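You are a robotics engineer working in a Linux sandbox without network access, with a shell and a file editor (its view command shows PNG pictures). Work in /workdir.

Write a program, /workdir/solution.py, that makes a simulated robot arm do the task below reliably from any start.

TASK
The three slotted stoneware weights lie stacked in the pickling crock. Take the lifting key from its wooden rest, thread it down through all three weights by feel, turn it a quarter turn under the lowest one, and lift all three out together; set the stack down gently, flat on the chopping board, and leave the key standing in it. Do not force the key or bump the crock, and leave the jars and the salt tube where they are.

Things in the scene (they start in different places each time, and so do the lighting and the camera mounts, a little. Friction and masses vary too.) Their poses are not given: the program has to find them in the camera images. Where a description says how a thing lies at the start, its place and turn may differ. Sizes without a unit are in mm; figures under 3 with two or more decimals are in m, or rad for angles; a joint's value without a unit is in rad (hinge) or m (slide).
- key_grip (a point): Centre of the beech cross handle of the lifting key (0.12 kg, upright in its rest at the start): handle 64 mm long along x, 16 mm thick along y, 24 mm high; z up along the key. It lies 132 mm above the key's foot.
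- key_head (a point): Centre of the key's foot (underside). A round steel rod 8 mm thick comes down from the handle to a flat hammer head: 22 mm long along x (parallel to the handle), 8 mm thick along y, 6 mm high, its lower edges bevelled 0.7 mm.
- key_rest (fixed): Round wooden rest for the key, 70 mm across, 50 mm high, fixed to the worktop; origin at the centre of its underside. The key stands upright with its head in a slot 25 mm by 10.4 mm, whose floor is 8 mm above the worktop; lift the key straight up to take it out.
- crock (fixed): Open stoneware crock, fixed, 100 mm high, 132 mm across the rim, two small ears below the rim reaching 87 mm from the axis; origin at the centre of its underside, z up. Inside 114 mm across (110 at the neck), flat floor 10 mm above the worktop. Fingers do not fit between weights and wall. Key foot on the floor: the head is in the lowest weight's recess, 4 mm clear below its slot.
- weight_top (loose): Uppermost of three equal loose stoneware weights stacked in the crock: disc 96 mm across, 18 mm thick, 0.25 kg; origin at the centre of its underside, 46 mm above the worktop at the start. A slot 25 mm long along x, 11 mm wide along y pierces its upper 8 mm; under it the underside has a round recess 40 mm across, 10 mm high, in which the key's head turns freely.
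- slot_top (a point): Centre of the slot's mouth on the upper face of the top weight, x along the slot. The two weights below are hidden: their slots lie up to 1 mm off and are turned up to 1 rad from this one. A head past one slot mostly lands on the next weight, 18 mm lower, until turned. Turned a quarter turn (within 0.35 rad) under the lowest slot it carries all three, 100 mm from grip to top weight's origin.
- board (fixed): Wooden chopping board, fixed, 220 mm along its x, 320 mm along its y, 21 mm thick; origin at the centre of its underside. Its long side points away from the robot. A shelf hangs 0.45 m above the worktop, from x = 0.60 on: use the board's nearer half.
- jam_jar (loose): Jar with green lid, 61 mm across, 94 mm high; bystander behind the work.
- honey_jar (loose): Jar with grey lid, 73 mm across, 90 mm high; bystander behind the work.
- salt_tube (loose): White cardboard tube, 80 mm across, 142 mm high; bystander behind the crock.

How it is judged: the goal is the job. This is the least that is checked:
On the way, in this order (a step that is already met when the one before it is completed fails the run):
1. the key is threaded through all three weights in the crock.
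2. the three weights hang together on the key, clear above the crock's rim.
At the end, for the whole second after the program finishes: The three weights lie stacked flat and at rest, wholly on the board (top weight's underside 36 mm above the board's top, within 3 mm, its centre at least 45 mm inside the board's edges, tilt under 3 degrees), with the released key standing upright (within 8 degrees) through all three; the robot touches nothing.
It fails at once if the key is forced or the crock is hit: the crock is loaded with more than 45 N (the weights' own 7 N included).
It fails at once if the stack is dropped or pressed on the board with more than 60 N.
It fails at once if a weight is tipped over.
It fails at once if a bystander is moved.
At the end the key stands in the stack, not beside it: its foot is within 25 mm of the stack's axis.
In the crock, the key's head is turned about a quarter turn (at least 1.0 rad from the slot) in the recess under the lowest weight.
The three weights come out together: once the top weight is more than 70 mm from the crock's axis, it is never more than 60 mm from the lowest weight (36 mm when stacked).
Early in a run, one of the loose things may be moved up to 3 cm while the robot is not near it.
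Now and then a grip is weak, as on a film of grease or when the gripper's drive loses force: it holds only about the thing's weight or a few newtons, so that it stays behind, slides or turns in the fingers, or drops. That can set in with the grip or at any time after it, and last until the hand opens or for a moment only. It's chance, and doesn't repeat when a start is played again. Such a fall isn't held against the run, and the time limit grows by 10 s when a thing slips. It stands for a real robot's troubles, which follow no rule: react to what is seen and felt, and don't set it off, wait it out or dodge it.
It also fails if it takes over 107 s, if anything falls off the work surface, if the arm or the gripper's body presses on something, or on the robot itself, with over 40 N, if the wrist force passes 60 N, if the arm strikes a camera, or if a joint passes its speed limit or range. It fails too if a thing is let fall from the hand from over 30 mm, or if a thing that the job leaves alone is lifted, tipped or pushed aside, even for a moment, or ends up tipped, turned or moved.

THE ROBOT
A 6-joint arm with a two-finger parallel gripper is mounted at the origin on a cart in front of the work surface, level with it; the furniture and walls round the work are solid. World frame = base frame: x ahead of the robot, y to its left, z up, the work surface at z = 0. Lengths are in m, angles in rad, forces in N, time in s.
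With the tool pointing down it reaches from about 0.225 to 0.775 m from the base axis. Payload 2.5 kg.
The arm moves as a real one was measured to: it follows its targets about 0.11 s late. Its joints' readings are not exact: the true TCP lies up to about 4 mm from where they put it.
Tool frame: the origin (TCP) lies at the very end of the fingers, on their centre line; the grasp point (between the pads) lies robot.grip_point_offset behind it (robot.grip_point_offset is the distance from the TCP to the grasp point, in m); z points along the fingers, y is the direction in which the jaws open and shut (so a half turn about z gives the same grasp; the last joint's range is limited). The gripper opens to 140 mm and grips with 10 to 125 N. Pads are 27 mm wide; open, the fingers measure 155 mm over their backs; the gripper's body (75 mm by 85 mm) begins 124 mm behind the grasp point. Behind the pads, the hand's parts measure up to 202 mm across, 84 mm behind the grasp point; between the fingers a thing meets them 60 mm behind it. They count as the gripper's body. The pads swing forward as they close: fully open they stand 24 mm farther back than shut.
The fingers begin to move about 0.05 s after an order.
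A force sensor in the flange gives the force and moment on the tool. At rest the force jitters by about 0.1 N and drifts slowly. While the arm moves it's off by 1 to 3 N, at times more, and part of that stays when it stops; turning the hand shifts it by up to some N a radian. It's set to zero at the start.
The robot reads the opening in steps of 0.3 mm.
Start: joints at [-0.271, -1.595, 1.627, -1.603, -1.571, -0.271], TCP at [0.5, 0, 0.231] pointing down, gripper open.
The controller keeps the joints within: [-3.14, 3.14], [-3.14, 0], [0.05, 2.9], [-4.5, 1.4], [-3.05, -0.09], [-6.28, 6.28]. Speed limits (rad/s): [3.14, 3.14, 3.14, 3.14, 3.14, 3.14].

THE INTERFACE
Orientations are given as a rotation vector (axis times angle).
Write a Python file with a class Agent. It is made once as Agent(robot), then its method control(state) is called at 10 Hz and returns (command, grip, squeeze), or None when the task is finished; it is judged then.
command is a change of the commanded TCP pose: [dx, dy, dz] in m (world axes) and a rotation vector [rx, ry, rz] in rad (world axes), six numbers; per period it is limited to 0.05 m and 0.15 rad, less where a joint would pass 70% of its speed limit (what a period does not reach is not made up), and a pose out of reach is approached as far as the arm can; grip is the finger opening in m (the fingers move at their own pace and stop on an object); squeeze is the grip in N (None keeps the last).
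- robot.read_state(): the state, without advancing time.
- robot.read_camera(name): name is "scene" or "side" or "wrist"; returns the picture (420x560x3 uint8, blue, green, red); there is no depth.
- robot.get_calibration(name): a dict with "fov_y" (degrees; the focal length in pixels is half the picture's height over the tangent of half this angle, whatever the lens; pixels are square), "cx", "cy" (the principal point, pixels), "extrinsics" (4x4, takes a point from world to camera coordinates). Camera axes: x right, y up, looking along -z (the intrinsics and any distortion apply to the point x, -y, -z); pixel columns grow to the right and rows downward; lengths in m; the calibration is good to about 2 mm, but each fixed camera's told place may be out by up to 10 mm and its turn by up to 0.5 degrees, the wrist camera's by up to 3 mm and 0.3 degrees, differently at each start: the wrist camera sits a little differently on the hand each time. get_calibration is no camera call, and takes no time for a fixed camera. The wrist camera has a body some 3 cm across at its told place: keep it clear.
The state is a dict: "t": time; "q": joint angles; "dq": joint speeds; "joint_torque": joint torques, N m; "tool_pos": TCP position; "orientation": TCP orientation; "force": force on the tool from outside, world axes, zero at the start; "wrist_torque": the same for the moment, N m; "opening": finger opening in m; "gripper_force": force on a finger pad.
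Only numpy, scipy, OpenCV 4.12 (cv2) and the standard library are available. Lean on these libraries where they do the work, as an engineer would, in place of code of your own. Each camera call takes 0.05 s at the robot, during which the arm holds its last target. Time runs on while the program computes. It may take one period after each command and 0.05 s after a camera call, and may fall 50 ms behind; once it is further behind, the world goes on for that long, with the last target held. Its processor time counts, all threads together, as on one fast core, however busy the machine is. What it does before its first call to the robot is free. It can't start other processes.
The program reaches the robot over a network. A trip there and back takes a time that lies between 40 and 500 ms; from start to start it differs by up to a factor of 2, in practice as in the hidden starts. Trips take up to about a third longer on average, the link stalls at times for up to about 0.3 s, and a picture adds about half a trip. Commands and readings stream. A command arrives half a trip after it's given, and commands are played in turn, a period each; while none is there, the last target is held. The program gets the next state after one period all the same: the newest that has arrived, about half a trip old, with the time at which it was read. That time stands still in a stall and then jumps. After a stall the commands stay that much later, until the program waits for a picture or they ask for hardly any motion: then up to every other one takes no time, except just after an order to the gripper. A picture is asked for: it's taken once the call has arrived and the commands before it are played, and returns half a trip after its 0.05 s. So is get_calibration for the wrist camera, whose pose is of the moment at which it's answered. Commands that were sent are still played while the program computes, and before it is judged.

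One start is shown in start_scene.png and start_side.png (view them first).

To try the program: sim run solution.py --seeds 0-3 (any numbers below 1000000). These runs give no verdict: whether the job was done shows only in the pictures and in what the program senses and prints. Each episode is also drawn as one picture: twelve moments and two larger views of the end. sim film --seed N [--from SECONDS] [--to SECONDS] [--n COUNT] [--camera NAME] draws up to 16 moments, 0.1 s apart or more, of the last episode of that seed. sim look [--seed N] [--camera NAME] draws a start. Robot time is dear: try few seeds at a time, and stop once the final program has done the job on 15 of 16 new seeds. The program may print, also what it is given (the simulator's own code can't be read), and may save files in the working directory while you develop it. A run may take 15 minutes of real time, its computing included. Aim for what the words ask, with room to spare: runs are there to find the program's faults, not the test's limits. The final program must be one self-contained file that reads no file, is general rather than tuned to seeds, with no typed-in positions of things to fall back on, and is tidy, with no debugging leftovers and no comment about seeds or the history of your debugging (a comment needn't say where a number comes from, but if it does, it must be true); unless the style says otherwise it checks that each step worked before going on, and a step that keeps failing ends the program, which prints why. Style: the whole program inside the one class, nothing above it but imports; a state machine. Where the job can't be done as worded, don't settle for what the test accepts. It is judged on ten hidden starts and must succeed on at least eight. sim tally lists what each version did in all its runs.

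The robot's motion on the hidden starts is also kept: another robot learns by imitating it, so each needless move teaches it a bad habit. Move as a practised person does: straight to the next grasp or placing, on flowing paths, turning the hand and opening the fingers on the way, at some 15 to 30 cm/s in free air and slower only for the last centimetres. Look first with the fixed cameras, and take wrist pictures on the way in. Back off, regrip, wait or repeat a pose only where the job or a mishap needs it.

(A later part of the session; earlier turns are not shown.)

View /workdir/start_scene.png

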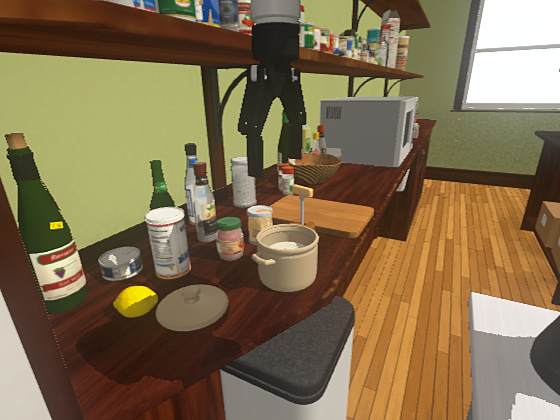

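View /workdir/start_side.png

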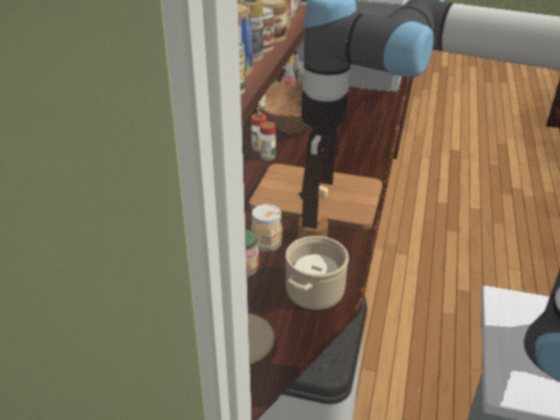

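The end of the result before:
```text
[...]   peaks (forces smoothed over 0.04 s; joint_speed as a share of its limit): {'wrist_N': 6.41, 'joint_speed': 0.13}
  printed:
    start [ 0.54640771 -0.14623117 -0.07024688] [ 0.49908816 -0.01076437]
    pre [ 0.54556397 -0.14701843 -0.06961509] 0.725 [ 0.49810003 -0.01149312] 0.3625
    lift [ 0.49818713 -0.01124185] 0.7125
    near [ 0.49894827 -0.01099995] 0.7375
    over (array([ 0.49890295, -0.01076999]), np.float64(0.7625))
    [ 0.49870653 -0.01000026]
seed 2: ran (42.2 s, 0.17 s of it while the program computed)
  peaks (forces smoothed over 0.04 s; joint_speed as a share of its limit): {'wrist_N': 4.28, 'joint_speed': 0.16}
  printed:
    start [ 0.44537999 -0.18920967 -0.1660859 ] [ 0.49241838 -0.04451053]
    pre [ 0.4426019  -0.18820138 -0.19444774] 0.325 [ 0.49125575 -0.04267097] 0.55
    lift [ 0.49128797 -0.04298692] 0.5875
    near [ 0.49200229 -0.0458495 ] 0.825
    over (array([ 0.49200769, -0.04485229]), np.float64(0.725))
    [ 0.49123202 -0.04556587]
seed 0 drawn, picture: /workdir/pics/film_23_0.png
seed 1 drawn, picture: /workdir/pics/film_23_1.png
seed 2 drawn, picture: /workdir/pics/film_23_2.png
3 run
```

```bash
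cd /workdir; python3 -c "import matplotlib" ; cat > t3.py <<'E'
import pickle,glob,cv2,numpy as np
from scipy.spatial.transform import Rotation as R
np.set_printoptions(suppress=True,linewidth=200,precision=2)
rows=[]
for f in sorted(glob.glob('data/e_*.pk')):
    log,pics=pickle.load(open(f,'rb'))
    rows.append(np.hstack([p[2][60:380,100:460] for p in pics[3:9]]))
    print(f)
    last=None
    for i,(tag,pos,st) in enumerate(log):
        if tag=='down' and i+6<len(log) and log[i+6][0]=='down' and i%10: continue
        if tag in('pre','near','over','at','lift') and i%4: continue
        if tag=='turn' and i%3: continue
        m=R.from_rotvec(st['orientation']).as_matrix()
        print(tag,round(st['t'],2),'cmd z %.2f yaw %.2f'%(pos[2]*1e3,pos[3]),'err',(st['tool_pos']-pos[:3])*1e3,'%.2f'%np.arctan2(m[1,0],m[0,0]),'F',st['force'],'M',st['wrist_torque'],'%.1f %.1f'%(st['opening']*1e3,st['gripper_force']))
cv2.imwrite('v.png',np.vstack(rows))
E
python3 t3.py > o.txt; head -c 29000 o.txt
```

View /workdir/v.png

```text
data/e_4912_455.pk
pre 0.0 cmd z 229.99 yaw -0.00 err [1.07 3.72 1.2 ] -0.00 F [0. 0. 0.] M [-0.  0.  0.] 140.0 0.0
pre 1.16 cmd z 208.18 yaw -0.06 err [16.88 58.08 18.83] -0.01 F [-0.03  0.35  0.71] M [ 0.12 -0.04  0.02] 82.4 0.0
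pre 1.57 cmd z 179.56 yaw -0.14 err [20.29 69.05 22.4 ] -0.08 F [-0.75  0.66  0.15] M [ 0.02 -0.01  0.  ] 49.8 0.0
pre 1.97 cmd z 170.00 yaw -0.17 err [ 5.17 17.55  5.64] -0.15 F [ 0.05 -0.19  0.11] M [-0.11  0.02 -0.  ] 49.8 0.0
pre 2.37 cmd z 167.77 yaw -0.17 err [ 0.11 -0.03  2.22] -0.17 F [-0.6  -0.04  0.52] M [-0.   -0.   -0.01] 49.8 0.0
pre 3.09 cmd z 134.45 yaw -0.19 err [ 1.58 -0.62 27.54] -0.17 F [ 0.36 -0.38  0.49] M [ 0. -0.  0.] 49.8 0.0
pre 3.5 cmd z 118.00 yaw -0.19 err [ 0.47 -0.16  9.29] -0.19 F [-0.09 -1.11  0.48] M [0.01 0.   0.01] 49.8 0.0
close 3.9 cmd z 118.00 yaw -0.19 err [-0.   -0.    0.01] -0.19 F [-0.23 -0.72  0.7 ] M [-0.  0.  0.] 49.8 0.0
close 4.32 cmd z 118.00 yaw -0.19 err [-0. -0.  0.] -0.19 F [-0.42 -0.31  0.89] M [ 0.   -0.    0.01] 49.8 0.0
close 4.42 cmd z 118.00 yaw -0.19 err [ 0.   -0.01  0.  ] -0.19 F [ 0.18 -0.72  1.05] M [-0.   -0.   -0.01] 44.1 0.0
close 4.51 cmd z 118.00 yaw -0.19 err [ 0.    0.01 -0.  ] -0.19 F [-0.3   0.9   0.73] M [ 0.22 -0.01 -0.01] 21.4 0.0
close 4.62 cmd z 118.00 yaw -0.19 err [0.17 0.21 0.16] -0.19 F [0.15 1.68 4.78] M [ 0.97  0.01 -0.02] 14.6 40.4
close 4.72 cmd z 118.00 yaw -0.19 err [0.17 0.23 0.16] -0.19 F [0.14 1.64 4.69] M [ 0.95  0.   -0.02] 14.6 40.4
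close 4.82 cmd z 118.00 yaw -0.19 err [0.2  0.29 0.15] -0.19 F [0.46 2.24 4.21] M [ 1.16 -0.15 -0.02] 14.6 39.6
close 4.91 cmd z 118.00 yaw -0.19 err [0.16 0.33 0.06] -0.19 F [0.51 2.03 2.87] M [ 1.06 -0.18 -0.02] 15.3 20.7
close 5.02 cmd z 118.00 yaw -0.19 err [0.16 0.34 0.05] -0.19 F [0.46 2.29 2.82] M [ 1.07 -0.19 -0.02] 15.3 20.4
close 5.12 cmd z 118.00 yaw -0.19 err [0.15 0.34 0.05] -0.19 F [0.4  1.62 3.  ] M [ 1.06 -0.19 -0.03] 15.3 20.4
close 5.22 cmd z 118.00 yaw -0.19 err [0.15 0.34 0.05] -0.19 F [0.05 1.94 2.93] M [ 1.07 -0.17 -0.02] 15.3 20.4
close 5.32 cmd z 118.00 yaw -0.19 err [0.15 0.33 0.05] -0.19 F [0.84 2.05 2.87] M [ 1.07 -0.18 -0.02] 15.3 20.4
lift 5.41 cmd z 121.00 yaw -0.19 err [ 0.15  0.34 -2.95] -0.19 F [0.69 2.12 3.2 ] M [ 1.07 -0.19 -0.04] 15.3 20.4
lift 6.14 cmd z 171.50 yaw -0.19 err [ -0.12   0.47 -42.68] -0.19 F [ 0.08  1.1  -2.11] M [ 0.78 -0.15 -0.02] 15.3 15.4
lift 6.54 cmd z 222.00 yaw -0.19 err [  0.15  -0.12 -36.38] -0.19 F [ 1.4  -0.8   0.15] M [-0.  0.  0.] 0.0 0.0
lift 6.94 cmd z 225.00 yaw -0.19 err [ 0.12 -0.09 -0.86] -0.19 F [-0.05  0.05  0.28] M [ 0.01 -0.   -0.  ] 0.0 0.0
near 7.67 cmd z 225.00 yaw -0.15 err [-10.23 -21.06  -0.01] -0.19 F [-0.33 -0.65 -0.24] M [-0.03  0.02 -0.01] 0.0 0.0
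near 8.07 cmd z 225.00 yaw -0.04 err [-21.43 -44.41   0.  ] -0.13 F [-1.19  0.1   1.44] M [-0.03  0.02 -0.  ] 0.0 0.0
near 8.47 cmd z 225.00 yaw 0.00 err [ -5.85 -12.18   0.02] -0.02 F [ 1.37 -1.16 -0.11] M [ 0.07 -0.02  0.01] 0.0 0.0
over 8.87 cmd z 225.00 yaw 0.00 err [-0.05 -2.34 -0.01] 0.00 F [ 0.21 -0.87  0.02] M [ 0. -0.  0.] 0.0 0.0
over 9.59 cmd z 225.00 yaw 0.00 err [ -0.42 -25.56  -0.03] -0.00 F [-0.23 -1.41 -0.1 ] M [-0.04  0.    0.01] 0.0 0.0
over 10.0 cmd z 216.28 yaw 0.00 err [-0.12 -8.18  8.71] -0.00 F [-0.44 -0.54  0.68] M [ 0.03 -0.    0.  ] 0.0 0.0
over 10.39 cmd z 183.44 yaw 0.00 err [ 0.13 -0.05 32.41] 0.00 F [-0.49 -0.16  0.93] M [-0.   -0.01  0.  ] 0.0 0.0
over 10.8 cmd z 181.00 yaw 0.00 err [-0.1   0.03  2.94] 0.00 F [-0.08 -0.66  0.41] M [-0.    0.01  0.01] 0.0 0.0
down 12.21 cmd z 179.50 yaw 0.00 err [ 0.   -0.01  0.93] 0.00 F [ 0.56 -1.08 -0.37] M [0.01 0.01 0.01] 0.0 0.0
down 13.21 cmd z 176.50 yaw 0.00 err [ 0.   -0.01  0.96] 0.00 F [ 0.01 -0.97  0.05] M [-0. -0. -0.] 0.0 0.0
down 14.21 cmd z 173.50 yaw 0.00 err [0.   0.   0.95] 0.00 F [ 0.33 -0.59 -0.19] M [0.01 0.01 0.01] 0.0 0.0
down 15.2 cmd z 170.50 yaw 0.00 err [ 0.   -0.01  0.98] -0.00 F [-0.03  0.24 -0.02] M [ 0.  0. -0.] 0.0 0.0
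down 16.21 cmd z 167.50 yaw 0.00 err [-0.   -0.    0.95] -0.00 F [0.24 0.15 0.72] M [-0.01 -0.   -0.  ] 0.0 0.0
down 17.2 cmd z 164.50 yaw 0.00 err [ 0.   -0.01  1.2 ] 0.00 F [ 0.06 -0.33 -0.02] M [ 0.01 -0.01  0.  ] 0.0 0.0
down 18.21 cmd z 161.50 yaw 0.00 err [0.   0.   1.18] -0.00 F [ 0.17 -0.35  0.43] M [ 0.   -0.   -0.01] 0.0 0.0
down 19.21 cmd z 158.50 yaw 0.00 err [ 0.   -0.01  1.18] -0.00 F [-0.25  0.7   0.39] M [-0.    0.01 -0.01] 0.0 0.0
down 20.21 cmd z 155.50 yaw 0.00 err [-0.    0.    1.18] -0.00 F [-0.31  0.1  -0.35] M [ 0. -0.  0.] 0.0 0.0
down 21.21 cmd z 152.50 yaw 0.00 err [ 0.   -0.01  1.18] -0.00 F [-0.31  0.01  0.09] M [0.01 0.   0.  ] 0.0 0.0
down 22.2 cmd z 149.50 yaw 0.00 err [0.   0.   1.21] 0.00 F [ 0.   -0.31  0.22] M [-0.    0.01 -0.  ] 0.0 0.0
down 23.2 cmd z 146.50 yaw 0.00 err [0.  0.  1.2] 0.00 F [ 0.02 -0.45  0.77] M [-0.   -0.01 -0.01] 0.0 0.0
down 24.21 cmd z 143.50 yaw 0.00 err [-0.    0.    1.18] 0.00 F [-0.02 -0.28  1.03] M [-0.01  0.01  0.  ] 0.0 0.0
down 25.21 cmd z 140.50 yaw 0.00 err [ 0.   -0.01  1.18] -0.00 F [ 0.2  -0.74  0.53] M [0.01 0.01 0.01] 0.0 0.0
down 26.21 cmd z 137.50 yaw 0.00 err [-0.   -0.    1.18] -0.00 F [ 0.51 -0.91  0.8 ] M [-0.    0.01  0.  ] 0.0 0.0
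down 27.21 cmd z 134.50 yaw 0.00 err [0.   0.   1.18] 0.00 F [-0.12 -1.31  0.16] M [ 0.02  0.   -0.  ] 0.0 0.0
down 28.21 cmd z 131.50 yaw 0.00 err [ 0.   -0.01  1.18] 0.00 F [ 0.18 -0.73  0.47] M [-0.   -0.    0.01] 0.0 0.0
down 29.21 cmd z 128.50 yaw 0.00 err [-0.    0.    1.18] -0.00 F [ 0.43 -1.08  0.62] M [0.   0.   0.01] 0.0 0.0
down 29.91 cmd z 126.40 yaw 0.00 err [-0.    0.    1.18] 0.00 F [-0.23 -0.77  0.2 ] M [ 0.    0.01 -0.  ] 0.0 0.0
down 30.01 cmd z 126.10 yaw 0.00 err [-0.   -0.    1.18] -0.00 F [-0.42 -0.65  0.61] M [0. 0. 0.] 0.0 0.0
down 30.1 cmd z 125.80 yaw 0.00 err [-0.  -0.   1.2] -0.00 F [-0.18 -0.84  0.24] M [ 0.01 -0.01 -0.  ] 0.0 0.0
down 30.21 cmd z 125.50 yaw 0.00 err [0.   0.   1.18] 0.00 F [-0.23 -0.5   0.29] M [ 0.    0.   -0.01] 0.0 0.0
down 30.31 cmd z 125.20 yaw 0.00 err [ 0.   -0.    1.18] -0.00 F [-0.17 -1.1   0.49] M [ 0. -0. -0.] 0.0 0.0
down 30.41 cmd z 124.90 yaw 0.00 err [-0.   -0.    1.18] -0.00 F [-0.37 -0.45  0.77] M [0.01 0.   0.  ] 0.0 0.0
hold 30.51 cmd z 124.90 yaw 0.00 err [-0.   -0.    0.88] -0.00 F [-0.54 -0.7   0.32] M [-0.01 -0.   -0.  ] 0.0 0.0
hold 30.61 cmd z 124.90 yaw 0.00 err [ 0.   -0.01  0.58] -0.00 F [-0.22 -0.5   0.33] M [ 0.    0.   -0.01] 0.0 0.0
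hold 30.63 cmd z 124.90 yaw 0.00 err [-0.  -0.   0.5] -0.00 F [-0.82 -0.7   0.3 ] M [-0.01 -0.01 -0.  ] 0.0 0.0
hold 30.63 cmd z 124.90 yaw 0.00 err [-0.  -0.   0.5] -0.00 F [-0.82 -0.7   0.3 ] M [-0.01 -0.01 -0.  ] 0.0 0.0
hold 30.91 cmd z 124.90 yaw 0.00 err [0.   0.   0.01] 0.00 F [-0.11 -0.81  0.19] M [-0.  0. -0.] 0.0 0.0
hold 31.01 cmd z 124.90 yaw 0.00 err [-0.  0. -0.] 0.00 F [-0.13 -0.39  0.43] M [-0. -0. -0.] 0.0 0.0
hold 31.11 cmd z 124.90 yaw 0.00 err [-0. -0. -0.] 0.00 F [ 0.11 -0.72  0.34] M [ 0.01 -0.    0.01] 0.0 0.0
hold 31.21 cmd z 124.90 yaw 0.00 err [-0.  0. -0.] 0.00 F [-0.32 -0.79  0.39] M [ 0.01 -0.   -0.  ] 0.0 0.0
turn 31.41 cmd z 124.90 yaw 0.08 err [ 0. -0. -0.] -0.00 F [-0.2  -0.53  0.25] M [0.   0.01 0.  ] 0.0 0.0
turn 31.71 cmd z 124.90 yaw 0.20 err [ 0. -0. -0.] 0.07 F [ 0.15 -0.22  0.62] M [-0.  0.  0.] 0.0 0.0
turn 32.01 cmd z 124.90 yaw 0.32 err [-0. -0. -0.] 0.19 F [-0.34  0.41  0.03] M [ 0.   -0.01  0.  ] 0.0 0.0
turn 32.31 cmd z 124.90 yaw 0.44 err [-0. -0. -0.] 0.31 F [0.84 0.44 0.37] M [-0.    0.01  0.  ] 0.0 0.0
turn 32.61 cmd z 124.90 yaw 0.56 err [ 0.   -0.01  0.  ] 0.43 F [-0.31 -0.37  0.34] M [ 0. -0.  0.] 0.0 0.0
turn 32.91 cmd z 124.90 yaw 0.68 err [ 0. -0.  0.] 0.55 F [-0.55  0.2  -0.02] M [-0.01  0.    0.  ] 0.0 0.0
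turn 33.21 cmd z 124.90 yaw 0.80 err [ 0. -0. -0.] 0.67 F [ 0.4  -0.06 -0.59] M [-0.01  0.    0.  ] 0.0 0.0
turn 33.5 cmd z 124.90 yaw 0.92 err [ 0. -0. -0.] 0.78 F [-0.42  0.83  0.58] M [-0.01 -0.    0.  ] 0.0 0.0
turn 33.81 cmd z 124.90 yaw 1.04 err [-0.  0. -0.] 0.91 F [0.26 1.01 0.14] M [-0.01  0.    0.01] 0.0 0.0
turn 34.11 cmd z 124.90 yaw 1.16 err [-0. -0.  0.] 1.03 F [0.81 1.3  0.53] M [-0.01  0.01  0.02] 0.0 0.0
turn 34.4 cmd z 124.90 yaw 1.12 err [-0. -0. -0.] 1.14 F [0.16 1.49 0.25] M [-0.    0.01  0.03] 0.0 0.0
turn 34.71 cmd z 124.90 yaw 1.00 err [ 0. -0. -0.] 1.13 F [-0.4   0.68 -0.39] M [-0.   -0.01  0.01] 0.0 0.0
turn 35.01 cmd z 124.90 yaw 0.88 err [ 0.   -0.01  0.  ] 1.01 F [-0.83  1.11 -0.27] M [-0.01 -0.01  0.01] 0.0 0.0
turn 35.31 cmd z 124.90 yaw 0.76 err [ 0. -0.  0.] 0.89 F [0.67 0.59 0.41] M [-0.01  0.01  0.01] 0.0 0.0
turn 35.61 cmd z 124.90 yaw 0.64 err [-0. -0. -0.] 0.77 F [0.31 0.18 0.15] M [-0.01  0.01  0.01] 0.0 0.0
turn 35.91 cmd z 124.90 yaw 0.52 err [-0. -0. -0.] 0.65 F [ 0.59  0.92 -0.21] M [0.   0.01 0.01] 0.0 0.0
turn 36.21 cmd z 124.90 yaw 0.40 err [ 0. -0. -0.] 0.53 F [0.31 0.74 0.  ] M [ 0. -0.  0.] 0.0 0.0
turn 36.51 cmd z 124.90 yaw 0.28 err [ 0.  0. -0.] 0.41 F [-0.46  0.03  0.32] M [-0.01  0.    0.  ] 0.0 0.0
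turn 36.81 cmd z 124.90 yaw 0.16 err [ 0. -0. -0.] 0.29 F [0.48 0.32 0.36] M [-0.  0. -0.] 0.0 0.0
turn 37.1 cmd z 124.90 yaw 0.04 err [ 0. -0. -0.] 0.18 F [ 0.77 -0.12  0.46] M [-0.    0.01 -0.  ] 0.0 0.0
turn 37.41 cmd z 124.90 yaw -0.08 err [ 0.   -0.01  0.  ] 0.05 F [-0.45  0.56  0.45] M [-0.01  0.01 -0.  ] 0.0 0.0
turn 37.59 cmd z 124.90 yaw -0.20 err [-0. -0. -0.] -0.02 F [ 0.41 -1.27  1.08] M [-0.  0.  0.] 0.0 0.0
turn 38.01 cmd z 124.90 yaw -0.32 err [ 0. -0. -0.] -0.14 F [-0.01 -0.58  1.15] M [ 0.    0.   -0.01] 0.0 0.0
turn 38.3 cmd z 124.90 yaw -0.44 err [-0. -0.  0.] -0.26 F [-1.14 -0.87 -0.26] M [0.01 0.   0.  ] 0.0 0.0
turn 38.6 cmd z 124.90 yaw -0.56 err [ 0.   -0.01  0.  ] -0.38 F [-0.17  0.31  0.55] M [ 0.01  0.   -0.  ] 0.0 0.0
turn 38.91 cmd z 124.90 yaw -0.68 err [-0. -0. -0.] -0.50 F [-0.59 -0.6   0.21] M [ 0.   -0.01  0.  ] 0.0 0.0
turn 39.21 cmd z 124.90 yaw -0.80 err [0. 0. 0.] -0.62 F [-1.07 -0.96  0.27] M [ 0. -0.  0.] 0.0 0.0
turn 39.51 cmd z 124.90 yaw -0.92 err [-0.  0. -0.] -0.74 F [-0.25 -1.45 -0.4 ] M [ 0.01 -0.01  0.01] 0.0 0.0
turn 39.81 cmd z 124.90 yaw -1.04 err [ 0.  0. -0.] -0.86 F [-1.24 -0.29  0.78] M [ 0.   -0.01 -0.01] 0.0 0.0
turn 40.11 cmd z 124.90 yaw -1.16 err [-0.  0. -0.] -0.98 F [-0.98 -0.8  -0.34] M [ 0.01 -0.01  0.01] 0.0 0.0
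data/e_4987_100.pk
pre 0.0 cmd z 229.99 yaw -0.00 err [-0.91  2.88  1.2 ] -0.00 F [0. 0. 0.] M [0.01 0.01 0.  ] 140.0 0.0
pre 1.32 cmd z 208.18 yaw -0.03 err [-13.87  44.17  18.53] -0.00 F [-0.14  1.1   1.43] M [0.08 0.01 0.02] 82.4 0.0
pre 1.72 cmd z 179.56 yaw -0.06 err [-16.29  52.05  21.83] -0.03 F [-0.71  0.19 -0.13] M [ 0.01 -0.    0.01] 49.8 0.0
pre 2.12 cmd z 170.00 yaw -0.07 err [-4.17 13.05  5.36] -0.06 F [-0.16 -0.09 -0.54] M [-0.07 -0.02  0.01] 49.8 0.0
pre 2.51 cmd z 167.77 yaw -0.07 err [0.02 0.04 2.22] -0.07 F [-0.48  1.33 -0.22] M [0.01 0.01 0.01] 49.8 0.0
pre 3.29 cmd z 134.45 yaw -0.07 err [ 0.57  0.35 27.55] -0.07 F [0.49 0.86 0.18] M [-0.   -0.02  0.01] 49.8 0.0
pre 3.69 cmd z 118.00 yaw -0.07 err [0.12 0.16 9.28] -0.07 F [-0.56 -0.09 -1.07] M [0.01 0.02 0.  ] 49.8 0.0
close 4.09 cmd z 118.00 yaw -0.07 err [-0.01  0.   -0.  ] -0.07 F [-0.33  0.91  0.27] M [-0.   -0.01  0.01] 49.8 0.0
close 4.52 cmd z 118.00 yaw -0.07 err [ 0. -0. -0.] -0.07 F [-0.11  0.63  0.31] M [-0. -0.  0.] 49.8 0.0
close 4.62 cmd z 118.00 yaw -0.07 err [ 0. -0. -0.] -0.07 F [-0.24  0.55  0.17] M [ 0. -0.  0.] 42.0 0.0
close 4.72 cmd z 118.00 yaw -0.07 err [ 0.01 -0.04  0.01] -0.07 F [-0.82 -0.69  0.3 ] M [-0.24  0.08  0.  ] 17.3 0.0
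close 4.82 cmd z 118.00 yaw -0.07 err [ 0.1  -0.17  0.18] -0.07 F [-0.05  0.51  1.79] M [-0.28  0.01  0.01] 14.6 40.8
close 4.91 cmd z 118.00 yaw -0.07 err [ 0.09 -0.17  0.17] -0.07 F [-0.26  0.21  1.89] M [-0.28 -0.01  0.  ] 14.6 40.8
close 5.02 cmd z 118.00 yaw -0.07 err [ 0.09 -0.17  0.18] -0.07 F [-0.22  0.21  1.9 ] M [-0.27  0.01  0.  ] 14.6 40.8
close 5.12 cmd z 118.00 yaw -0.07 err [ 0.1  -0.18  0.18] -0.07 F [0.04 0.13 2.15] M [-0.26 -0.    0.  ] 14.6 40.8
close 5.21 cmd z 118.00 yaw -0.07 err [ 0.1  -0.17  0.17] -0.07 F [-0.04 -0.04  2.06] M [-0.26 -0.    0.01] 14.6 40.8
close 5.31 cmd z 118.00 yaw -0.07 err [ 0.1  -0.17  0.18] -0.07 F [-0.23  0.21  2.03] M [-0.28 -0.01  0.  ] 14.6 40.8
close 5.42 cmd z 118.00 yaw -0.07 err [ 0.1  -0.18  0.18] -0.07 F [0.04 0.21 1.89] M [-0.27 -0.01 -0.  ] 14.6 40.8
close 5.52 cmd z 118.00 yaw -0.07 err [ 0.1  -0.17  0.17] -0.07 F [-0.01 -0.12  2.15] M [-0.27 -0.    0.  ] 14.6 40.8
lift 5.62 cmd z 121.00 yaw -0.07 err [ 0.1  -0.18 -2.81] -0.07 F [-0.16  0.15  2.  ] M [-0.27 -0.   -0.  ] 14.6 40.8
lift 6.34 cmd z 171.50 yaw -0.07 err [ -0.23  -0.07 -42.63] -0.07 F [-1.22 -0.6  -3.02] M [-0.39  0.08 -0.01] 14.6 40.5
lift 6.74 cmd z 222.00 yaw -0.07 err [  0.08  -0.05 -37.75] -0.07 F [ 0.06 -0.87 -0.5 ] M [ 0.  0. -0.] 14.6 40.6
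lift 7.14 cmd z 225.00 yaw -0.07 err [ 0.08 -0.05 -1.1 ] -0.07 F [-0.36  0.15 -0.69] M [0.01 0.01 0.  ] 14.6 40.6
near 7.88 cmd z 225.00 yaw -0.05 err [  9.91 -19.05  -0.15] -0.07 F [ 0.07 -0.39 -1.62] M [-0.04 -0.02 -0.01] 14.6 40.6
near 8.28 cmd z 225.00 yaw -0.02 err [ 20.94 -40.1   -0.13] -0.05 F [-0.63 -0.55 -0.89] M [-0.03 -0.02 -0.01] 14.6 40.6
near 8.66 cmd z 225.00 yaw 0.00 err [  6.51 -12.39  -0.02] -0.01 F [-0.61  0.71 -1.75] M [0.09 0.06 0.01] 14.6 40.6
over 9.07 cmd z 225.00 yaw 0.00 err [-0.09 -2.49 -0.09] 0.00 F [-0.13 -0.02 -1.03] M [0.01 0.01 0.  ] 14.6 40.6
over 9.84 cmd z 225.00 yaw 0.00 err [ -0.51 -28.02  -0.13] -0.00 F [ 0.07 -0.71 -0.65] M [-0.07  0.01  0.01] 14.6 40.6
over 10.24 cmd z 216.28 yaw 0.00 err [-0.12 -4.18  8.64] 0.00 F [ 0.38  0.49 -0.92] M [0.11 0.01 0.01] 14.6 40.6
over 10.64 cmd z 183.44 yaw 0.00 err [ 0.04 -0.01 25.52] 0.00 F [ 0.24 -0.31 -1.09] M [-0.   -0.    0.01] 14.6 40.6
over 11.04 cmd z 181.00 yaw 0.00 err [-0.14  0.04  0.74] 0.00 F [ 0.14  0.37 -1.51] M [0.01 0.02 0.01] 14.6 40.6
down 12.38 cmd z 179.50 yaw 0.00 err [-0.07  0.02  0.83] 0.00 F [ 0.41  0.19 -1.2 ] M [-0.    0.01  0.01] 14.6 40.6
down 13.38 cmd z 176.50 yaw 0.00 err [-0.07  0.02  0.88] 0.00 F [ 0.24  0.74 -0.3 ] M [ 0.01 -0.01  0.01] 14.6 40.6
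down 13.88 cmd z 175.00 yaw 0.00 err [-0.07  0.02  0.85] 0.00 F [ 0.48  0.61 -0.85] M [0.01 0.   0.02] 14.6 40.6
down 13.98 cmd z 174.70 yaw 0.00 err [-0.07  0.02  0.85] 0.00 F [ 0.35  0.93 -0.61] M [ 0.   -0.    0.01] 14.6 40.6
down 14.08 cmd z 174.40 yaw 0.00 err [-0.07  0.02  0.85] 0.00 F [ 0.44  0.97 -0.65] M [ 0.01 -0.    0.01] 14.6 40.6
down 14.18 cmd z 174.10 yaw 0.00 err [-0.07  0.02  0.87] 0.00 F [ 0.47  0.89 -0.62] M [ 0.   -0.    0.02] 14.6 40.6
down 14.28 cmd z 173.80 yaw 0.00 err [-0.07  0.02  0.86] 0.00 F [ 0.27  1.02 -0.65] M [ 0.   -0.01  0.02] 14.6 40.6
down 14.38 cmd z 173.50 yaw 0.00 err [-0.02  0.    0.92] 0.00 F [-0.24  0.66  1.01] M [0.04 0.09 0.01] 14.6 40.8
hold 14.48 cmd z 173.50 yaw 0.00 err [ 0.04 -0.01  0.76] 0.00 F [-0.67  1.16  2.57] M [0.07 0.22 0.01] 14.6 41.0
hold 14.58 cmd z 173.50 yaw 0.00 err [ 0.11 -0.03  0.6 ] 0.00 F [-1.    1.15  4.66] M [0.11 0.36 0.01] 14.6 41.3
hold 14.68 cmd z 173.50 yaw 0.00 err [ 0.17 -0.05  0.47] 0.00 F [-0.93  1.23  6.36] M [0.14 0.47 0.02] 14.6 41.4
hold 14.78 cmd z 173.50 yaw 0.00 err [ 0.18 -0.05  0.44] 0.00 F [-0.79  1.22  6.24] M [0.15 0.5  0.01] 14.6 41.4
hold 14.88 cmd z 173.50 yaw 0.00 err [ 0.18 -0.05  0.43] 0.00 F [-0.82  1.27  6.45] M [0.15 0.51 0.01] 14.6 41.4
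hold 14.98 cmd z 173.50 yaw 0.00 err [ 0.18 -0.05  0.44] 0.00 F [-0.83  1.52  6.54] M [0.13 0.51 0.01] 14.6 41.4
hold 15.08 cmd z 173.50 yaw 0.00 err [ 0.18 -0.05  0.44] 0.00 F [-0.96  0.99  6.62] M [0.14 0.51 0.01] 14.6 41.4
hold 15.18 cmd z 173.50 yaw 0.00 err [ 0.19 -0.05  0.44] 0.00 F [-0.93  1.14  6.42] M [0.14 0.51 0.02] 14.6 41.4
turn 15.38 cmd z 173.50 yaw 0.08 err [ 0.18 -0.05  0.44] 0.00 F [-0.78  1.08  6.66] M [0.15 0.51 0.01] 14.6 41.4
turn 15.68 cmd z 173.50 yaw 0.20 err [0.25 0.   0.39] 0.07 F [-0.22  1.29  4.81] M [0.28 0.04 0.01] 14.6 41.3
turn 15.98 cmd z 173.50 yaw 0.32 err [0.16 0.06 0.23] 0.19 F [0.32 1.11 2.54] M [ 0.26 -0.05  0.01] 14.6 41.0
turn 16.27 cmd z 173.50 yaw 0.44 err [-0.07  0.01 -0.09] 0.31 F [ 1.01  2.04 -1.  ] M [ 0.   -0.01  0.02] 14.6 40.6
turn 16.57 cmd z 173.50 yaw 0.56 err [-0.07  0.02 -0.11] 0.43 F [ 1.26  1.91 -0.93] M [ 0.01 -0.    0.03] 14.6 40.6
turn 16.88 cmd z 173.50 yaw 0.68 err [-0.02 -0.05 -0.06] 0.55 F [ 1.78  1.43 -0.83] M [-0.15 -0.12  0.03] 14.6 40.5
turn 17.18 cmd z 173.50 yaw 0.80 err [ 0.   -0.03 -0.01] 0.67 F [1.3  3.25 0.15] M [-0.01 -0.01  0.02] 14.6 40.7
turn 17.48 cmd z 173.50 yaw 0.92 err [-0.01  0.   -0.01] 0.79 F [ 2.08  3.   -0.02] M [ 0.01 -0.01  0.01] 14.6 40.7
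turn 17.78 cmd z 173.50 yaw 1.04 err [-0. -0. -0.] 0.91 F [1.89 4.25 0.36] M [ 0.02 -0.01  0.01] 14.6 40.7
turn 18.08 cmd z 173.50 yaw 1.16 err [-0.01 -0.01 -0.  ] 1.03 F [1.79 3.65 0.05] M [ 0.02 -0.    0.01] 14.6 40.7
turn 18.38 cmd z 173.50 yaw 1.12 err [-0. -0. -0.] 1.15 F [1.3  4.26 0.78] M [ 0.03 -0.    0.01] 14.6 40.7
turn 18.68 cmd z 173.50 yaw 1.00 err [-0.04  0.01 -0.06] 1.13 F [ 2.09  3.48 -0.49] M [-0.01 -0.02  0.02] 14.6 40.7
turn 18.98 cmd z 173.50 yaw 0.88 err [-0.07  0.02 -0.11] 1.01 F [ 1.61  3.27 -0.79] M [ 0.02 -0.01  0.01] 14.6 40.6
turn 19.28 cmd z 173.50 yaw 0.76 err [-0.07  0.02 -0.11] 0.89 F [ 2.51  2.97 -1.51] M [ 0.02 -0.    0.01] 14.6 40.6
turn 19.58 cmd z 173.50 yaw 0.64 err [-0.07  0.02 -0.11] 0.77 F [ 1.61  2.08 -1.06] M [0.01 0.   0.03] 14.6 40.6
turn 19.88 cmd z 173.50 yaw 0.52 err [-0.01  0.01 -0.02] 0.65 F [ 1.93  1.85 -0.27] M [0.01 0.   0.04] 14.6 40.8
turn 20.18 cmd z 173.50 yaw 0.40 err [ 0.  0. -0.] 0.53 F [1.08 2.27 0.69] M [ 0.01 -0.02  0.05] 14.6 40.8
turn 20.48 cmd z 173.50 yaw 0.28 err [-0.  0. -0.] 0.41 F [ 1.5   1.08 -0.52] M [ 0.01 -0.02  0.03] 14.6 40.8
turn 20.78 cmd z 173.50 yaw 0.16 err [ 0.    0.01 -0.  ] 0.29 F [0.79 0.07 0.66] M [ 0.   -0.02  0.02] 14.6 40.8
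turn 21.08 cmd z 173.50 yaw 0.04 err [-0. -0. -0.] 0.17 F [0.55 0.02 0.05] M [ 0.   -0.02  0.03] 14.6 40.8
turn 21.38 cmd z 173.50 yaw -0.08 err [0. 0. 0.] 0.05 F [ 0.26 -0.04  0.28] M [-0.   -0.02  0.04] 14.6 40.8
turn 21.68 cmd z 173.50 yaw -0.20 err [0. 0. 0.] -0.07 F [-0.15  0.07  0.41] M [ 0.   -0.02  0.02] 14.6 40.8
turn 21.98 cmd z 173.50 yaw -0.32 err [ 0. -0.  0.] -0.19 F [-1.19 -0.69 -0.85] M [-0.    0.01  0.01] 14.6 40.8
turn 22.27 cmd z 173.50 yaw -0.44 err [ 0. -0.  0.] -0.31 F [ 0.22 -0.7   0.79] M [-0.01 -0.02  0.02] 14.6 40.8
turn 22.57 cmd z 173.50 yaw -0.56 err [ 0. -0. -0.] -0.43 F [-1.04  0.8   0.75] M [-0.01 -0.01  0.02] 14.6 40.8
turn 22.88 cmd z 173.50 yaw -0.68 err [ 0. -0. -0.] -0.55 F [-1.17  0.38  0.61] M [-0.02 -0.    0.02] 14.6 40.8
turn 23.18 cmd z 173.50 yaw -0.80 err [ 0. -0.  0.] -0.67 F [-1.76 -0.11  0.22] M [-0.01  0.01 -0.01] 14.6 40.8
turn 23.48 cmd z 173.50 yaw -0.92 err [ 0. -0.  0.] -0.79 F [-2.1  -0.19  0.25] M [-0.02  0.   -0.01] 14.6 40.8
turn 23.78 cmd z 173.50 yaw -1.04 err [ 0. -0. -0.] -0.91 F [-2.35 -0.35  0.3 ] M [-0.01  0.01 -0.02] 14.6 40.8
turn 24.08 cmd z 173.50 yaw -1.16 err [ 0.   -0.01  0.  ] -1.03 F [-3.47 -0.6  -0.52] M [-0.    0.02 -0.03] 14.6 40.8
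data/e_5025_463.pk
pre 0.0 cmd z 229.99 yaw -0.00 err [-0.64  4.69  1.2 ] -0.00 F [0. 0. 0.] M [-0. -0.  0.] 140.0 0.0
pre 1.58 cmd z 208.18 yaw -0.07 err [-11.08  81.57  21.03] -0.01 F [-0.04  1.95  0.21] M [ 0.13  0.01 -0.  ] 99.0 0.0
pre 1.99 cmd z 179.56 yaw -0.15 err [-14.38 107.73  27.7 ] -0.07 F [ 0.36  1.71 -0.03] M [0.12 0.01 0.  ] 49.8 0.0
pre 2.39 cmd z 170.00 yaw -0.18 err [-4.87 36.93  9.46] -0.15 F [ 0.06 -0.81 -1.19] M [-0.07 -0.02 -0.01] 49.8 0.0
pre 2.79 cmd z 167.77 yaw -0.18 err [0.   0.23 2.17] -0.18 F [ 0.62  0.35 -0.58] M [-0.01 -0.02  0.  ] 49.8 0.0
pre 3.77 cmd z 134.45 yaw -0.17 err [ 1.16  1.63 31.46] -0.18 F [ 0.72 -0.54  0.3 ] M [-0.01 -0.03 -0.02] 49.8 0.0
pre 4.17 cmd z 118.00 yaw -0.17 err [ 0.55  0.81 15.33] -0.17 F [ 0.58 -0.35 -0.03] M [ 0.02 -0.02  0.  ] 49.8 0.0
close 4.58 cmd z 118.00 yaw -0.17 err [-0.02  0.02  0.02] -0.17 F [ 0.54 -0.17 -0.22] M [-0.01 -0.02 -0.01] 49.8 0.0
close 5.17 cmd z 118.00 yaw -0.17 err [-0.  0. -0.] -0.17 F [ 0.3  -0.65 -0.01] M [-0.   -0.02 -0.01] 49.8 0.0
close 5.26 cmd z 118.00 yaw -0.17 err [-0.  0. -0.] -0.17 F [ 0.5  -0.26  0.01] M [-0.   -0.01 -0.  ] 49.8 0.0
close 5.36 cmd z 118.00 yaw -0.17 err [-0.  0. -0.] -0.17 F [ 0.45 -0.15  0.24] M [-0.01 -0.01  0.  ] 35.9 0.0
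close 5.47 cmd z 118.00 yaw -0.17 err [ 0.15 -0.06  0.21] -0.17 F [ 0.8   0.65 -0.3 ] M [ 0.13 -0.06 -0.01] 14.6 40.5
close 5.56 cmd z 118.00 yaw -0.17 err [ 0.1  -0.05  0.16] -0.17 F [ 0.68 -0.01  1.63] M [ 0.03 -0.04 -0.01] 14.6 40.8
close 5.67 cmd z 118.00 yaw -0.17 err [ 0.1  -0.05  0.16] -0.17 F [0.5  0.04 1.86] M [ 0.03 -0.05 -0.01] 14.6 40.8
close 5.77 cmd z 118.00 yaw -0.17 err [ 0.1  -0.05  0.16] -0.17 F [0.56 0.06 1.3 ] M [ 0.03 -0.05 -0.01] 14.6 40.8
close 5.87 cmd z 118.00 yaw -0.17 err [ 0.1  -0.05  0.16] -0.17 F [0.51 0.13 1.78] M [ 0.04 -0.04  0.  ] 14.6 40.8
close 5.97 cmd z 118.00 yaw -0.17 err [ 0.1  -0.05  0.17] -0.17 F [ 0.45 -0.17  1.76] M [ 0.04 -0.05 -0.01] 14.6 40.8
close 6.07 cmd z 118.00 yaw -0.17 err [ 0.1  -0.05  0.17] -0.17 F [0.6  0.06 1.86] M [ 0.04 -0.05  0.  ] 14.6 40.8
close 6.17 cmd z 118.00 yaw -0.17 err [ 0.1  -0.05  0.16] -0.17 F [0.22 0.17 1.76] M [ 0.04 -0.05 -0.01] 14.6 40.8
lift 6.26 cmd z 121.00 yaw -0.17 err [ 0.1  -0.05 -2.83] -0.17 F [0.58 0.15 1.52] M [ 0.04 -0.05 -0.  ] 14.6 40.8
lift 7.15 cmd z 171.50 yaw -0.17 err [ -0.2    0.14 -48.12] -0.17 F [ 0.56  0.29 -1.3 ] M [ 0.   -0.01 -0.  ] 14.6 40.6
lift 7.55 cmd z 222.00 yaw -0.17 err [  0.06  -0.03 -46.87] -0.17 F [ 1.23  0.65 -1.87] M [ 0.02 -0.02  0.  ] 14.6 40.6
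lift 7.94 cmd z 225.00 yaw -0.17 err [ 0.1  -0.08 -3.38] -0.17 F [ 0.48  0.15 -1.17] M [-0.02 -0.01 -0.01] 14.6 40.6
near 8.83 cmd z 225.00 yaw -0.13 err [  6.   -32.68  -0.12] -0.17 F [ 0.67 -0.04 -1.4 ] M [ 0.01 -0.02 -0.01] 14.6 40.6
near 9.22 cmd z 225.00 yaw -0.04 err [ 15.53 -83.76  -0.18] -0.13 F [-0.24 -1.92 -2.28] M [-0.09 -0.01 -0.  ] 14.6 40.6
near 9.63 cmd z 225.00 yaw 0.00 err [  5.52 -29.06  -0.01] -0.03 F [ 0.93 -0.31 -1.17] M [0.05 0.02 0.  ] 14.6 40.6
over 10.03 cmd z 225.00 yaw 0.00 err [-0.1  -2.46 -0.06] 0.00 F [-0.46 -0.46 -1.18] M [-0.    0.02  0.  ] 14.6 40.6
over 10.9 cmd z 225.00 yaw 0.00 err [ -0.98 -32.29  -0.13] -0.00 F [ 0.06 -0.78 -1.09] M [-0.09  0.    0.  ] 14.6 40.6
over 11.32 cmd z 216.28 yaw 0.00 err [-0.28 -8.69  8.63] 0.00 F [-0.89 -0.56 -1.71] M [0.03 0.01 0.  ] 14.6 40.6
over 11.71 cmd z 183.44 yaw 0.00 err [ 0.07 -0.02 32.31] 0.00 F [ 0.09 -0.1  -0.49] M [ 0.01 -0.01  0.  ] 14.6 40.6
over 12.1 cmd z 181.00 yaw 0.00 err [-0.16  0.06  3.53] -0.00 F [-0.36 -0.   -2.04] M [0.01 0.02 0.01] 14.6 40.6
down 13.84 cmd z 179.50 yaw 0.00 err [-0.07  0.03  1.02] 0.00 F [-0.47  0.51 -1.22] M [0.02 0.02 0.01] 14.6 40.6
down 14.84 cmd z 176.50 yaw 0.00 err [-0.07  0.03  1.05] 0.00 F [-0.67  0.09 -1.34] M [0.02 0.03 0.01] 14.6 40.6
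down 15.82 cmd z 173.50 yaw 0.00 err [-0.07  0.03  1.1 ] 0.00 F [-0.33  0.08 -1.59] M [-0.01  0.02  0.01] 14.6 40.6
down 16.83 cmd z 170.50 yaw 0.00 err [-0.05  0.01  1.26] -0.00 F [-0.43  0.62 -1.24] M [-0.01  0.02 -0.02] 14.6 40.5
down 17.84 cmd z 167.50 yaw 0.00 err [-0.05  0.01  1.24] -0.00 F [-0.78  0.28 -1.26] M [-0.01  0.03 -0.02] 14.6 40.5
down 18.83 cmd z 164.50 yaw 0.00 err [-0.05  0.01  1.26] -0.00 F [-0.59  0.25 -0.8 ] M [-0.01  0.02 -0.01] 14.6 40.5
down 19.83 cmd z 161.50 yaw 0.00 err [-0.06  0.02  1.25] -0.00 F [ 0.    0.33 -0.95] M [-0.01  0.   -0.01] 14.6 40.5
down 20.84 cmd z 158.50 yaw 0.00 err [-0.07  0.03  1.2 ] 0.00 F [ 0.34 -0.03 -0.97] M [ 0.02 -0.01 -0.  ] 14.6 40.5
down 21.44 cmd z 156.70 yaw 0.00 err [-0.07  0.03  1.2 ] 0.00 F [-0.3   0.73 -0.56] M [0.03 0.01 0.01] 14.6 40.5
down 21.54 cmd z 156.40 yaw 0.00 err [-0.07  0.03  1.2 ] -0.00 F [-0.31  0.6  -0.9 ] M [ 0.02  0.   -0.  ] 14.6 40.5
down 21.64 cmd z 156.10 yaw 0.00 err [-0.07  0.03  1.2 ] 0.00 F [-0.14  0.82 -1.46] M [0.03 0.   0.  ] 14.6 40.5
down 21.74 cmd z 155.80 yaw 0.00 err [-0.07  0.03  1.2 ] 0.00 F [-0.19  0.52 -1.3 ] M [0.03 0.01 0.  ] 14.6 40.5
down 21.84 cmd z 155.50 yaw 0.00 err [-0.07  0.03  1.2 ] 0.00 F [ 0.24  0.88 -1.05] M [ 0.03  0.   -0.  ] 14.6 40.5
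down 21.94 cmd z 155.20 yaw 0.00 err [-0.04  0.02  1.24] 0.00 F [-0.12  0.89  0.36] M [ 0.05  0.04 -0.01] 14.6 40.6
hold 22.04 cmd z 155.20 yaw 0.00 err [ 0.03 -0.    1.06] 0.00 F [-0.5   0.83  1.93] M [0.09 0.15 0.01] 14.6 40.8
hold 22.12 cmd z 155.20 yaw 0.00 err [ 0.08 -0.02  0.91] 0.00 F [-0.72  0.75  3.41] M [0.11 0.24 0.01] 14.6 41.0
hold 22.24 cmd z 155.20 yaw 0.00 err [ 0.16 -0.05  0.72] 0.00 F [-1.06  1.12  5.27] M [ 0.17  0.37 -0.  ] 14.6 41.2
hold 22.33 cmd z 155.20 yaw 0.00 err [ 0.22 -0.07  0.57] 0.00 F [-1.02  1.25  6.85] M [ 0.2   0.48 -0.  ] 14.6 41.3
hold 22.44 cmd z 155.20 yaw 0.00 err [ 0.23 -0.07  0.51] 0.00 F [-1.02  1.26  6.95] M [0.22 0.5  0.  ] 14.6 41.4
hold 22.54 cmd z 155.20 yaw 0.00 err [ 0.24 -0.07  0.49] 0.00 F [-0.95  0.79  6.94] M [0.21 0.5  0.01] 14.6 41.4
hold 22.63 cmd z 155.20 yaw 0.00 err [ 0.23 -0.07  0.49] 0.00 F [-1.08  1.18  6.77] M [0.22 0.5  0.  ] 14.6 41.4
hold 22.74 cmd z 155.20 yaw 0.00 err [ 0.24 -0.07  0.49] 0.00 F [-1.11  1.01  7.21] M [0.22 0.51 0.02] 14.6 41.4
turn 22.83 cmd z 155.20 yaw 0.04 err [ 0.24 -0.07  0.49] 0.00 F [-0.98  1.3   7.38] M [0.22 0.5  0.01] 14.6 41.4
turn 23.13 cmd z 155.20 yaw 0.16 err [ 0.23 -0.07  0.49] 0.00 F [-0.91  1.26  7.07] M [ 0.23  0.49 -0.01] 14.6 41.4
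turn 23.44 cmd z 155.20 yaw 0.28 err [0.31 0.06 0.48] 0.11 F [-1.37  2.    5.79] M [ 0.52  0.13 -0.  ] 14.6 41.2
turn 23.74 cmd z 155.20 yaw 0.40 err [-0.05 -0.01 -0.06] 0.23 F [-1.37  0.09 -1.31] M [-0.08  0.02  0.01] 14.6 40.5
turn 24.04 cmd z 155.20 yaw 0.52 err [ 0.05 -0.18  0.01] 0.35 F [-1.69 -0.44 -1.52] M [-0.45 -0.16  0.  ] 14.6 40.6
turn 24.34 cmd z 155.20 yaw 0.64 err [ 0.06 -0.17  0.03] 0.46 F [-2.06 -2.06  0.36] M [-0.46 -0.14  0.01] 14.6 40.6
turn 24.63 cmd z 155.20 yaw 0.76 err [ 0.14 -0.19  0.15] 0.54 F [-3.14 -0.07  1.22] M [-0.28  0.   -0.03] 14.6 40.8
turn 24.94 cmd z 155.20 yaw 0.88 err [ 0.38 -0.03  0.57] 0.66 F [-3.74  0.49  6.34] M [0.21 0.14 0.02] 14.6 41.4
turn 25.24 cmd z 155.20 yaw 1.00 err [ 0.53 -0.18  0.74] 0.78 F [-4.19 -1.66  8.9 ] M [-0.01  0.13  0.02] 14.6 41.6
turn 25.53 cmd z 155.20 yaw 1.12 err [ 0.6  -0.21  0.85] 0.90 F [-5.14 -1.36 10.16] M [-0.02  0.14  0.03] 14.6 41.7
turn 25.83 cmd z 155.20 yaw 1.16 err [ 0.65 -0.24  0.92] 1.02 F [-5.05 -1.68 11.  ] M [-0.04  0.13  0.03] 14.6 41.8
turn 26.13 cmd z 155.20 yaw 1.04 err [ 0.68 -0.24  0.96] 1.14 F [-5.36 -2.42 10.38] M [-0.05  0.12  0.05] 14.6 41.8
turn 26.44 cmd z 155.20 yaw 0.92 err [ 0.68 -0.24  0.97] 1.14 F [-5.84 -2.74 10.92] M [-0.06  0.18  0.07] 14.6 41.8
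turn 26.73 cmd z 155.20 yaw 0.80 err [ 0.66 -0.23  0.94] 1.02 F [-5.43 -2.21  9.99] M [-0.06  0.15  0.07] 14.6 41.8
turn 26.92 cmd z 155.20 yaw 0.68 err [ 0.63 -0.22  0.9 ] 0.95 F [-5.16 -1.17  9.56] M [-0.05  0.14  0.06] 14.6 41.8
turn 27.33 cmd z 155.20 yaw 0.56 err [ 0.56 -0.2   0.8 ] 0.79 F [-3.89 -0.28  7.67] M [-0.04  0.09  0.06] 14.6 41.6
turn 27.64 cmd z 155.20 yaw 0.44 err [ 0.45 -0.17  0.65] 0.67 F [-4.27 -0.02  6.63] M [-0.03  0.07  0.05] 14.6 41.4
turn 27.93 cmd z 155.20 yaw 0.32 err [ 0.26 -0.08  0.38] 0.55 F [-4.28 -0.54  2.7 ] M [0.06 0.12 0.02] 14.6 40.9
turn 28.23 cmd z 155.20 yaw 0.20 err [-0.04 -0.03 -0.05] 0.43 F [-2.97 -0.25 -1.87] M [-0.12  0.08  0.01] 14.6 40.5
turn 28.42 cmd z 155.20 yaw 0.08 err [-0.07  0.02 -0.1 ] 0.36 F [-2.74  0.32 -0.62] M [0.01 0.07 0.01] 14.6 40.5
turn 28.84 cmd z 155.20 yaw -0.04 err [-0.07  0.03 -0.1 ] 0.20 F [-1.77  0.87 -1.79] M [0.05 0.07 0.02] 14.6 40.5
turn 29.14 cmd z 155.20 yaw -0.16 err [-0.07  0.01 -0.1 ] 0.09 F [-0.17 -0.7  -0.87] M [-0.09  0.03  0.02] 14.6 40.5
turn 29.44 cmd z 155.20 yaw -0.28 err [ 0.05 -0.    0.09] -0.03 F [-0.32  0.37  1.66] M [0.07 0.1  0.07] 14.6 40.8
turn 29.74 cmd z 155.20 yaw -0.40 err [ 0.44 -0.18  0.62] -0.15 F [1.2  0.81 6.98] M [-0.   -0.07 -0.01] 14.6 41.4
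turn 30.04 cmd z 155.20 yaw -0.52 err [ 0.55 -0.15  0.77] -0.27 F [ 1.13 -0.65  8.95] M [ 0.09 -0.11  0.01] 14.6 41.6
turn 30.34 cmd z 155.20 yaw -0.64 err [ 0.62 -0.16  0.86] -0.39 F [ 2.26 -0.18  9.3 ] M [ 0.09 -0.16 -0.01] 14.6 41.7
turn 30.64 cmd z 155.20 yaw -0.76 err [ 0.67 -0.19  0.92] -0.51 F [ 1.69 -0.58 10.12] M [ 0.09 -0.17 -0.  ] 14.6 41.8
turn 30.93 cmd z 155.20 yaw -0.88 err [ 0.69 -0.18  0.95] -0.63 F [ 2.26 -1.07 11.07] M [ 0.13 -0.21 -0.  ] 14.6 41.8
turn 31.24 cmd z 155.20 yaw -1.00 err [ 0.72 -0.16  0.98] -0.75 F [ 3.84 -0.77 10.14] M [ 0.17 -0.28 -0.01] 14.6 41.8
turn 31.54 cmd z 155.20 yaw -1.12 err [ 0.73 -0.14  0.99] -0.87 F [ 3.52 -1.63 11.78] M [ 0.18 -0.28 -0.02] 14.6 41.8
Traceback (most recent call last):
  File "<string>", line 1, in <module>
    import matplotlib
ModuleNotFoundError: No module named 'matplotlib'
```

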